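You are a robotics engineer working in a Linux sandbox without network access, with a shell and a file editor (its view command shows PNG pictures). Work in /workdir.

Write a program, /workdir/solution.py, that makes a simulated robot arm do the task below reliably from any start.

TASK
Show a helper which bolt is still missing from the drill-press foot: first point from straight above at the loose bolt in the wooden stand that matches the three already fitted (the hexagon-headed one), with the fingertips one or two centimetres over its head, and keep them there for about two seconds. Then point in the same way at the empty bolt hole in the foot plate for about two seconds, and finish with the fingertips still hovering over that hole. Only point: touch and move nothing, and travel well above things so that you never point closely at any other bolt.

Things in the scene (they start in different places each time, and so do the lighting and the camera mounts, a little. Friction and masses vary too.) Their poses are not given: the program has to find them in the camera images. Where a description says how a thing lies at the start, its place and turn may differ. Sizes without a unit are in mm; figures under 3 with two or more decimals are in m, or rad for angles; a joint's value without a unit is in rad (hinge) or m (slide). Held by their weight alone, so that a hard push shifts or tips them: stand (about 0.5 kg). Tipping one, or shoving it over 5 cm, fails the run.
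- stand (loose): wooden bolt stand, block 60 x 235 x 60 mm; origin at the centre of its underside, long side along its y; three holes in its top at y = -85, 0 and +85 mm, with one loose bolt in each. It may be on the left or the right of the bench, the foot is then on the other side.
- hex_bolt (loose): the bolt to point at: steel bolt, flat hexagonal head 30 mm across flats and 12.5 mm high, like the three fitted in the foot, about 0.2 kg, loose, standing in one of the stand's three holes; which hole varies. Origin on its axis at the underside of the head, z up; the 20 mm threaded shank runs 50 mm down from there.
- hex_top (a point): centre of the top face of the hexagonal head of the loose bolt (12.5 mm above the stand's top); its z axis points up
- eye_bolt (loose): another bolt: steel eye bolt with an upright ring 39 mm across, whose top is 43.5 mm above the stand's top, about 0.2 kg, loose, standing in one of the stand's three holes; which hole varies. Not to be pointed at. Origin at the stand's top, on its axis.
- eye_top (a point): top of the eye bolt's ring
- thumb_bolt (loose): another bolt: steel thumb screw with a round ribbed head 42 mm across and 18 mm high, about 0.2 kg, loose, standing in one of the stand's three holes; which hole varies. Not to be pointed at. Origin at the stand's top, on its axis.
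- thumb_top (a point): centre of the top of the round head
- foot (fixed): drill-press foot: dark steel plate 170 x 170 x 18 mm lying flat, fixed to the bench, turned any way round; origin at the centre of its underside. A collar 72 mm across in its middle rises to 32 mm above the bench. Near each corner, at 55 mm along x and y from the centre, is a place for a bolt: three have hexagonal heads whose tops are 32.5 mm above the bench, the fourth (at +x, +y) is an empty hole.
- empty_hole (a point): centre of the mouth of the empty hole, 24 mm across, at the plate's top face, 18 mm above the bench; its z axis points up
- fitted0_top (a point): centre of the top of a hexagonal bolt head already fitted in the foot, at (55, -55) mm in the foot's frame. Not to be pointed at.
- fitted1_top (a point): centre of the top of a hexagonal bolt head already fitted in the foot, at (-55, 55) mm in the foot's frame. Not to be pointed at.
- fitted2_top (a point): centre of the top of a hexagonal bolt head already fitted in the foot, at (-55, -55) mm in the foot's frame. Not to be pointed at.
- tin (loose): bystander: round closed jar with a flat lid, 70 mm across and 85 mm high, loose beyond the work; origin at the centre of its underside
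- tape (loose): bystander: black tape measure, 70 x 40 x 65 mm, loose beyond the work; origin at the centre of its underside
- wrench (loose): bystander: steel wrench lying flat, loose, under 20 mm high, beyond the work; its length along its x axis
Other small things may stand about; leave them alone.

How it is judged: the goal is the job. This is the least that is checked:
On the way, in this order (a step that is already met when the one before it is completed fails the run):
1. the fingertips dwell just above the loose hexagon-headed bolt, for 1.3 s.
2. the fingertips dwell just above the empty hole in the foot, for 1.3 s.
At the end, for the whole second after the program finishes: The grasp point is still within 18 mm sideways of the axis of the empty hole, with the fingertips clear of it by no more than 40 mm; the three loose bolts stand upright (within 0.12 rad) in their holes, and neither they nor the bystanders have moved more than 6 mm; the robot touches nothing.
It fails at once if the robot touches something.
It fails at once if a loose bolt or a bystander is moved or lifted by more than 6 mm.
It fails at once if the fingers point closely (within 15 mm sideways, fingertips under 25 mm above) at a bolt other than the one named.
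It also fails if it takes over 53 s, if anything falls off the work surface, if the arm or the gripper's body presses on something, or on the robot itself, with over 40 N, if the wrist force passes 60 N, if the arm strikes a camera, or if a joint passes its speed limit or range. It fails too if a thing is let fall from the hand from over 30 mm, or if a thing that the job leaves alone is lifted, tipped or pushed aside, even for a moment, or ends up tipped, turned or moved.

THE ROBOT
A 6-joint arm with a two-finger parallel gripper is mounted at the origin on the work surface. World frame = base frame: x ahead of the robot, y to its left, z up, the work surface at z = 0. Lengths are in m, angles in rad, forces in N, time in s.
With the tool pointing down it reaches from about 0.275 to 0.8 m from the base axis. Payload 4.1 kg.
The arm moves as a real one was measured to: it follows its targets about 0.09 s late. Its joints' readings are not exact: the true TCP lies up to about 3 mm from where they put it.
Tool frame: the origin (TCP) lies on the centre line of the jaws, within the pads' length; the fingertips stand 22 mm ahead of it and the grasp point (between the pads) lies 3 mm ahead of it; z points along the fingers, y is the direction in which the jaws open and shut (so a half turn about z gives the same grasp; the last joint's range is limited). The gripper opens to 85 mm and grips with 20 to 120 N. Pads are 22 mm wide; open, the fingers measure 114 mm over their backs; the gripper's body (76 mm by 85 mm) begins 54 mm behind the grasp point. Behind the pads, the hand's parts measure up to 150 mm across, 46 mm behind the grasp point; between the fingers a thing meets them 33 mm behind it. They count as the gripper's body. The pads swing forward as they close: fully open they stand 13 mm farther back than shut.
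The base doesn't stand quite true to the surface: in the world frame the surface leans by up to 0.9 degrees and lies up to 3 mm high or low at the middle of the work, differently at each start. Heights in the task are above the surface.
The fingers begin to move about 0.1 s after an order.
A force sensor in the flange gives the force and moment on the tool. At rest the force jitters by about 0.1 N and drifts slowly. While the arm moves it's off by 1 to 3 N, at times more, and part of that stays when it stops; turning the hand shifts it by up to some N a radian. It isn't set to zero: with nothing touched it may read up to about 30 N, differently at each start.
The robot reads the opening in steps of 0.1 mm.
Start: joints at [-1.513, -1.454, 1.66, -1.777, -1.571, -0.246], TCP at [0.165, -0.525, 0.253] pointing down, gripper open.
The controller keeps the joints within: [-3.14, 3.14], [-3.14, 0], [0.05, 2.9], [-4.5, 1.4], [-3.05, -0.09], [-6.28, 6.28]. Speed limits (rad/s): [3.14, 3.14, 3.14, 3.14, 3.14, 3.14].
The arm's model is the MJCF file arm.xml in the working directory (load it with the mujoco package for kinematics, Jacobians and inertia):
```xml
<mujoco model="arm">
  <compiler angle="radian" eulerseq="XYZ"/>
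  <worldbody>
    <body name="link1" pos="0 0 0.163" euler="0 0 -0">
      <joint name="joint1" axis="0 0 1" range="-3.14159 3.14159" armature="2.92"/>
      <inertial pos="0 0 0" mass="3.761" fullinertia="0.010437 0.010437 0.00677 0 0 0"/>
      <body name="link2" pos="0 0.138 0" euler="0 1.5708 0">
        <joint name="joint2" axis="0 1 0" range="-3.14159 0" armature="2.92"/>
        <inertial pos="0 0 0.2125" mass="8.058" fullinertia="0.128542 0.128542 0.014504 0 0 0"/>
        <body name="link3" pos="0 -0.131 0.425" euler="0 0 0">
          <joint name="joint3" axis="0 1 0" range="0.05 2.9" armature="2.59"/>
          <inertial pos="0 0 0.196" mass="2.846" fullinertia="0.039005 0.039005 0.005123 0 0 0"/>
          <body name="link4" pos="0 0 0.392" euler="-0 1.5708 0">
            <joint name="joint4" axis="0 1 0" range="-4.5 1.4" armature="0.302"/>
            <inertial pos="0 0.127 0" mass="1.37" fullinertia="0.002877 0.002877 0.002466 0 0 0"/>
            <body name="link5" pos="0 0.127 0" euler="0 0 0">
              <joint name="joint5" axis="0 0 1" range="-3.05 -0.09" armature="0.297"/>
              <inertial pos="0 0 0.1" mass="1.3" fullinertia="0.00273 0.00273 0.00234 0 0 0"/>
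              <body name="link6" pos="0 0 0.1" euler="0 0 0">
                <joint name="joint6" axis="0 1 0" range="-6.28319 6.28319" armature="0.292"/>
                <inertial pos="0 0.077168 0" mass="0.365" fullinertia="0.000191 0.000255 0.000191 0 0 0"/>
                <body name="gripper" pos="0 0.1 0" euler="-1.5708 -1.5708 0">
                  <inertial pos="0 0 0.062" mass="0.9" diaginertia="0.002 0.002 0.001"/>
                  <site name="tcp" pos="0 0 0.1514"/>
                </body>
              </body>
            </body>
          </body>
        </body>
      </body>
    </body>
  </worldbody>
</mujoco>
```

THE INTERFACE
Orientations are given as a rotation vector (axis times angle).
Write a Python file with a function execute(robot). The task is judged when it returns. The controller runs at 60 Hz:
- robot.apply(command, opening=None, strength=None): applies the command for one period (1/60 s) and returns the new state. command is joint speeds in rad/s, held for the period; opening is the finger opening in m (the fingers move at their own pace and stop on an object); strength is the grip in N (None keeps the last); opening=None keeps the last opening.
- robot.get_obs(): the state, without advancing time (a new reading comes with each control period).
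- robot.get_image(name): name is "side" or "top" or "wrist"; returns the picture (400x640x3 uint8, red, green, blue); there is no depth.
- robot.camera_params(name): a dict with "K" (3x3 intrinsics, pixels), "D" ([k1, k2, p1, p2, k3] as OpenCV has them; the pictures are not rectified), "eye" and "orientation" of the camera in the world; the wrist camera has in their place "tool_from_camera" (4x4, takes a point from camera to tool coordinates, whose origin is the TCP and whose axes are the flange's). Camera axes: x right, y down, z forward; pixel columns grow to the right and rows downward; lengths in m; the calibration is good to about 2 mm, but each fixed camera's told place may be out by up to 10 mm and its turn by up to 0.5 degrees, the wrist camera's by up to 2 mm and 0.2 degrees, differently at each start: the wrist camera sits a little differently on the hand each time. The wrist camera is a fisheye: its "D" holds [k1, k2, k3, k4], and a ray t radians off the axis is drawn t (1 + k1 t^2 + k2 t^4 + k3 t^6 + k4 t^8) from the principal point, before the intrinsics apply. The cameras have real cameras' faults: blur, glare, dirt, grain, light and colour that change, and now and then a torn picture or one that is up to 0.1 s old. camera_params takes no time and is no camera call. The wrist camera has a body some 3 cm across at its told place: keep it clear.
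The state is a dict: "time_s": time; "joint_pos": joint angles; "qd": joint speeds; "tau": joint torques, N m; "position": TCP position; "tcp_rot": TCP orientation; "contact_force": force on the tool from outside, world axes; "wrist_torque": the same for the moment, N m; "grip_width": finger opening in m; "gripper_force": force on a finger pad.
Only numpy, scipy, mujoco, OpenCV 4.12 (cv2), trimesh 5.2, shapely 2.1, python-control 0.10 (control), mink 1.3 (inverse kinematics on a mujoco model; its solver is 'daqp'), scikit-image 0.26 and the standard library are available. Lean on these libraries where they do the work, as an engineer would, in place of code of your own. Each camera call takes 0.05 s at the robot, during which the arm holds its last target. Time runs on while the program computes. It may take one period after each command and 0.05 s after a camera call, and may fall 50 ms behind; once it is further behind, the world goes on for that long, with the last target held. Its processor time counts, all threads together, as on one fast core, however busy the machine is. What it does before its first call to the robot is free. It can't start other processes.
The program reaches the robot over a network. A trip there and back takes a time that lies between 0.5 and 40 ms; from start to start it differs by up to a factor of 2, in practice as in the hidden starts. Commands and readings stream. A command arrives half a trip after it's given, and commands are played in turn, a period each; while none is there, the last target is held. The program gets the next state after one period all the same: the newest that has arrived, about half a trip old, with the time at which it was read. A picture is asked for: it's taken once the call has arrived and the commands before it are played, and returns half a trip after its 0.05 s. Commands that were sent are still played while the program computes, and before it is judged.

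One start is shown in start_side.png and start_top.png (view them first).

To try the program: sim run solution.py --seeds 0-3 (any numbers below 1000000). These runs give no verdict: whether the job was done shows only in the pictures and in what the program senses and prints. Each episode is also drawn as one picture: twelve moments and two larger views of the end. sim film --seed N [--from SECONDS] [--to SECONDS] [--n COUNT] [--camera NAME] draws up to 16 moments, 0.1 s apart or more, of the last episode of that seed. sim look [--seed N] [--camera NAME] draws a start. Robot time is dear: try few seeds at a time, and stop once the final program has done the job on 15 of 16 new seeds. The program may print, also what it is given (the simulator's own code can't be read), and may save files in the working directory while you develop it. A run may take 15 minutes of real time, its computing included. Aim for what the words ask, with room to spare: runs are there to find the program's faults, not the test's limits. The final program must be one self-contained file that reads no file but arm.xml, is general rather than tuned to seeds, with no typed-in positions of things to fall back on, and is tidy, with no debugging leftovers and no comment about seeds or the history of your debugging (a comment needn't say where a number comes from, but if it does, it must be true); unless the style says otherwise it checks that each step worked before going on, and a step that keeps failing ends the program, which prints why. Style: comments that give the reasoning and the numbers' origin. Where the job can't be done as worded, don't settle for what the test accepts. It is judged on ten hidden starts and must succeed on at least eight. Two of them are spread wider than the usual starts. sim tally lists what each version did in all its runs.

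View /workdir/start_side.png

View /workdir/start_top.png

```bash
cd /workdir; ls -la; sim --help; sim run --help; sim look --help; sim film --help; nproc
```

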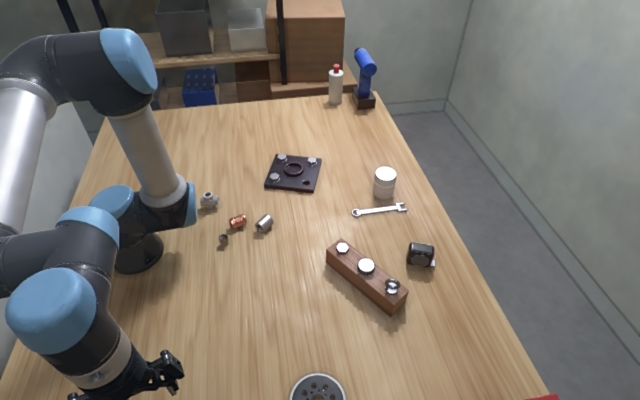

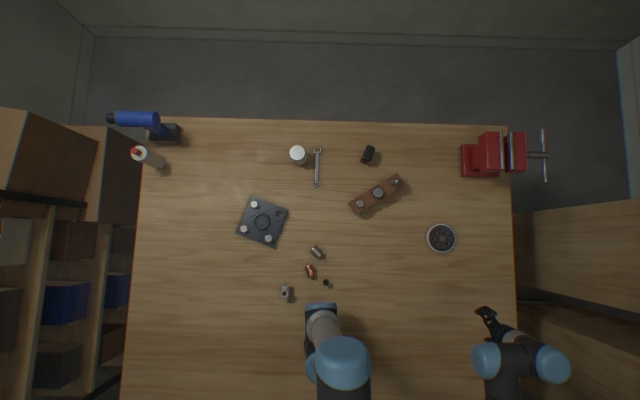

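```text
total 508
drwxr-xr-x  3 agent agent   4096 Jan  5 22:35 .
drwxr-xr-x 23 root  root    4096 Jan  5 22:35 ..
-rw-r--r--  1 agent agent   1908 Jan  1  1970 arm.xml
drwxr-xr-x  2 agent agent   4096 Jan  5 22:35 pics
-rw-r--r--  1 agent agent 273341 Jan  1  1970 start_side.png
-rw-r--r--  1 agent agent 229011 Jan  1  1970 start_top.png
usage: sim [-h] {run,look,film,tally} ...

positional arguments:
  {run,look,film,tally}

options:
  -h, --help            show this help message and exit
usage: sim run [-h] [--seeds SEEDS] [--film] program

positional arguments:
  program

options:
  -h, --help     show this help message and exit
  --seeds SEEDS
  --film
usage: sim look [-h] [--seed SEED] [--camera CAMERA]

options:
  -h, --help       show this help message and exit
  --seed SEED
  --camera CAMERA
usage: sim film [-h] [--seed SEED] [--from START] [--to STOP] [--n N]
                [--camera CAMERA]

options:
  -h, --help       show this help message and exit
  --seed SEED
  --from START
  --to STOP
  --n N
  --camera CAMERA
4
```

```bash
cd /workdir; for s in 1 2 3 4 5 6 7 8; do sim look --seed $s --camera top; done; sim look --seed 1 --camera wrist; sim look --seed 1; ls pics; sim tally
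```

```text
picture: /workdir/pics/look_1.png
picture: /workdir/pics/look_2.png
picture: /workdir/pics/look_3.png
picture: /workdir/pics/look_4.png
picture: /workdir/pics/look_5.png
picture: /workdir/pics/look_6.png
picture: /workdir/pics/look_7.png
picture: /workdir/pics/look_8.png
picture: /workdir/pics/look_9.png
picture: /workdir/pics/look_10.png
look_1.png
look_10.png
look_2.png
look_3.png
look_4.png
look_5.png
look_6.png
look_7.png
look_8.png
look_9.png
no runs yet
```

```bash
cd /workdir; python -c "
import cv2,numpy as np
ims=[cv2.imread(f'pics/look_{i}.png') for i in range(1,11)]
print([i.shape for i in ims])
cv2.imwrite('m.png',np.vstack([np.hstack(ims[i:i+3]) for i in (0,3,6)]))"
```

View /workdir/m.png

```text
[(400, 640, 3), (400, 640, 3), (400, 640, 3), (400, 640, 3), (400, 640, 3), (400, 640, 3), (400, 640, 3), (400, 640, 3), (400, 640, 3), (400, 640, 3)]
```

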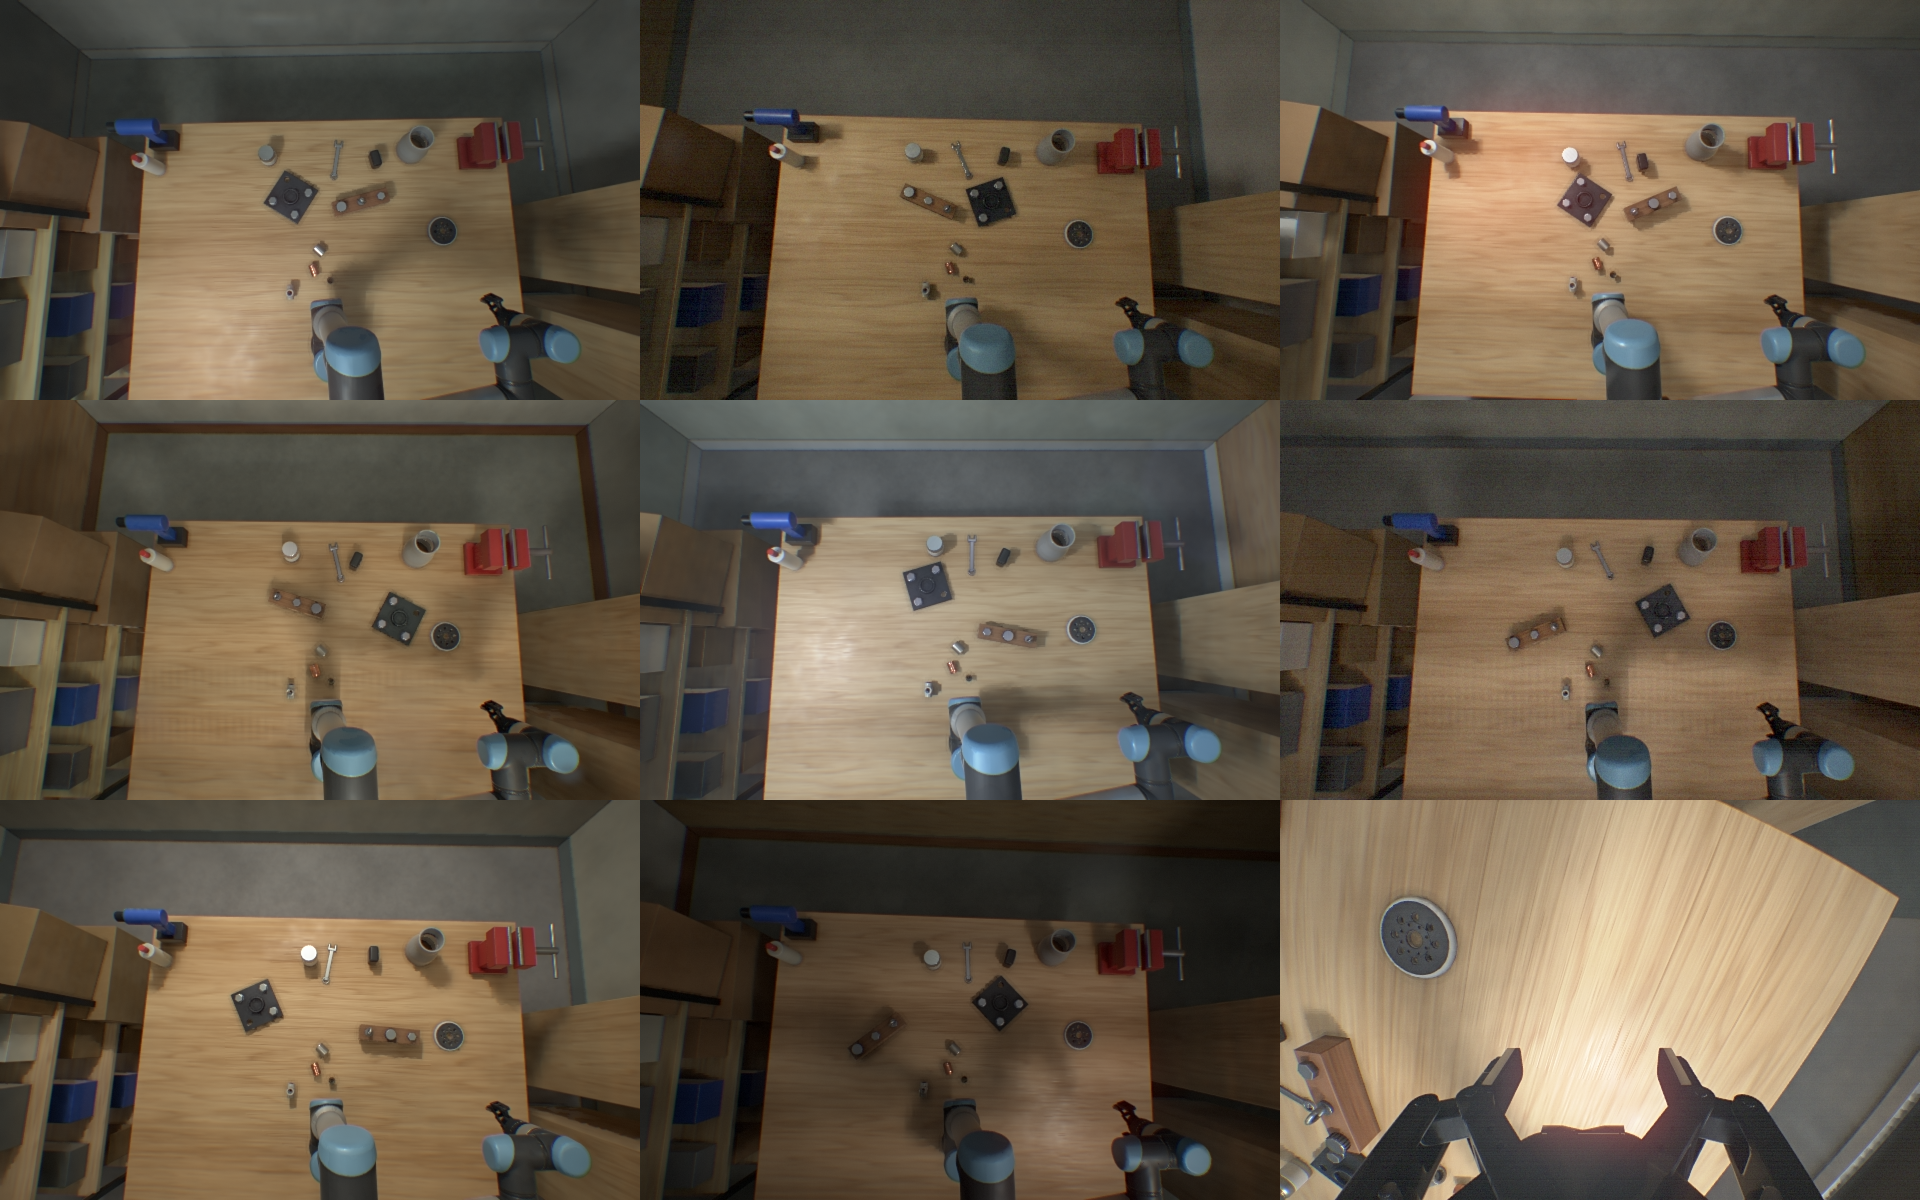

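```bash
cd /workdir; mkdir -p data; cat > probe.py <<'E'
import numpy as np, pickle, time
def execute(robot):
    d={}
    for n in ('top','side','wrist'):
        d[n]=(robot.camera_params(n),[robot.get_image(n) for _ in range(3 if n!='wrist' else 1)])
        print(n,d[n][0])
    d['obs']=robot.get_obs(); print(d['obs'])
    pickle.dump(d,open('data/probe_%d.pkl'%(time.time()*1000),'wb'))
E
sim run probe.py --seeds 0-1; ls data
```

```text
seed 0: ran (1.66 s)
  peaks (forces smoothed over 0.04 s; joint_speed as a share of its limit): {'wrist_N': 0.03, 'joint_speed': 0.0}
  printed:
    top {'K': array([[290.2,   0. , 323.4],
           [  0. , 290.2, 203. ],
           [  0. ,   0. ,   1. ]]), 'D': array([0., 0., 0., 0., 0.]), 'eye': array([ 4.15538101e-01, -6.03565889e-04,  1.22329429e+00]), 'orientation': array([-2.140735  ,  2.16356084, -0.13193817])}
    side {'K': array([[391.42,   0.  , 319.06],
           [  0.  , 390.97, 198.53],
           [  0.  ,   0.  ,   1.  ]]), 'D': array([-0.05472,  0.0615 ,  0.0004 ,  0.00075, -0.02051]), 'eye': array([ 0.38339174, -0.81334408,  0.85561699]), 'orientation': array([-2.30125071,  0.24269261, -0.10777764])}
    wrist {'K': array([[237.05,   0.  , 319.5 ],
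           [  0.  , 237.6 , 199.5 ],
           [  0.  ,   0.  ,   1.  ]]), 'D': array([0.3497, 0.0012, 0.    , 0.    ]), 'tool_from_camera': array([[ 7.29179156e-04, -9.46850970e-01, -3.21671741e-01,
             8.32416758e-02],
           [ 9.99999602e-01,  8.56044771e-04, -2.52953387e-04,
             5.14759334e-03],
           [ 5.14874572e-04, -3.21671429e-01,  9.46851217e-01,
            -1.19464985e-01],
           [ 0.00000000e+00,  0.00000000e+00,  0.00000000e+00,
             1.00000000e+00]])}
    {'time_s': 0.3583, 'joint_pos': array([-1.513092, -1.4535  ,  1.659996, -1.777296, -1.5708  , -0.246096]), 'qd': array([ 8.98956230e-05, -3.70466607e-05,  1.01812134e-04, -2.13865236e-04,
            7.87715874e-04, -4.92352415e-04]), 'tau': array([-1.36478704e-01, -2.76855932e+01, -2.27077977e+01, -2.51843270e+00,
            3.60596111e-03,  1.57373689e-04]), 'position': array([ 0.16453901, -0.52479387,  0.25330766]), 'tcp_rot': array([ 2.53199932e+00, -1.85971809e+00, -7.67482740e-07]), 'contact_force': array([  4.1912665 ,   7.39126871, -13.08286438]), 'wrist_torque': array([ 0.26088221, -0.01779096,  0.0792329 ]), 'gripper_force': 0.0, 'grip_width': 0.085432}
seed 1: ran (1.66 s)
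  peaks (forces smoothed over 0.04 s; joint_speed as a share of its limit): {'wrist_N': 0.03, 'joint_speed': 0.0}
  printed:
    top {'K': array([[290.2,   0. , 323.4],
           [  0. , 290.2, 203. ],
           [  0. ,   0. ,   1. ]]), 'D': array([0., 0., 0., 0., 0.]), 'eye': array([0.40816822, 0.02271164, 1.24033356]), 'orientation': array([-2.13273768,  2.1763858 , -0.13159707])}
    side {'K': array([[391.42,   0.  , 319.06],
           [  0.  , 390.97, 198.53],
           [  0.  ,   0.  ,   1.  ]]), 'D': array([-0.05472,  0.0615 ,  0.0004 ,  0.00075, -0.02051]), 'eye': array([ 0.39373272, -0.79153854,  0.87727522]), 'orientation': array([-2.31987423,  0.29215013, -0.0777262 ])}
    wrist {'K': array([[237.05,   0.  , 319.5 ],
           [  0.  , 237.6 , 199.5 ],
           [  0.  ,   0.  ,   1.  ]]), 'D': array([0.3497, 0.0012, 0.    , 0.    ]), 'tool_from_camera': array([[ 7.29179156e-04, -9.46850970e-01, -3.21671741e-01,
             8.32419016e-02],
           [ 9.99999602e-01,  8.56044771e-04, -2.52953387e-04,
             5.14534230e-03],
           [ 5.14874572e-04, -3.21671429e-01,  9.46851217e-01,
            -1.19464928e-01],
           [ 0.00000000e+00,  0.00000000e+00,  0.00000000e+00,
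             1.00000000e+00]])}
    {'time_s': 0.3583, 'joint_pos': array([-1.513104, -1.4535  ,  1.659996, -1.777308, -1.5708  , -0.246096]), 'qd': array([ 3.26685791e-04,  2.18367362e-04, -5.02225320e-04, -6.30290742e-05,
           -1.32393486e-04, -2.51892722e-05]), 'tau': array([ 3.53493822e-01, -2.80162099e+01, -2.26632288e+01, -2.50260551e+00,
            2.57028719e-02,  3.35311102e-03]), 'position': array([ 0.16453289, -0.52479885,  0.25330886]), 'tcp_rot': array([ 2.53198071e+00, -1.85972781e+00,  1.12482420e-05]), 'contact_force': array([ 1.42720015, -7.5229653 , -3.3145061 ]), 'wrist_torque': array([ 0.01329008, -0.00834244,  0.01663771]), 'gripper_force': 0.0, 'grip_width': 0.085432}
2 run
probe_1799188663620.pkl
probe_1799188664034.pkl
```

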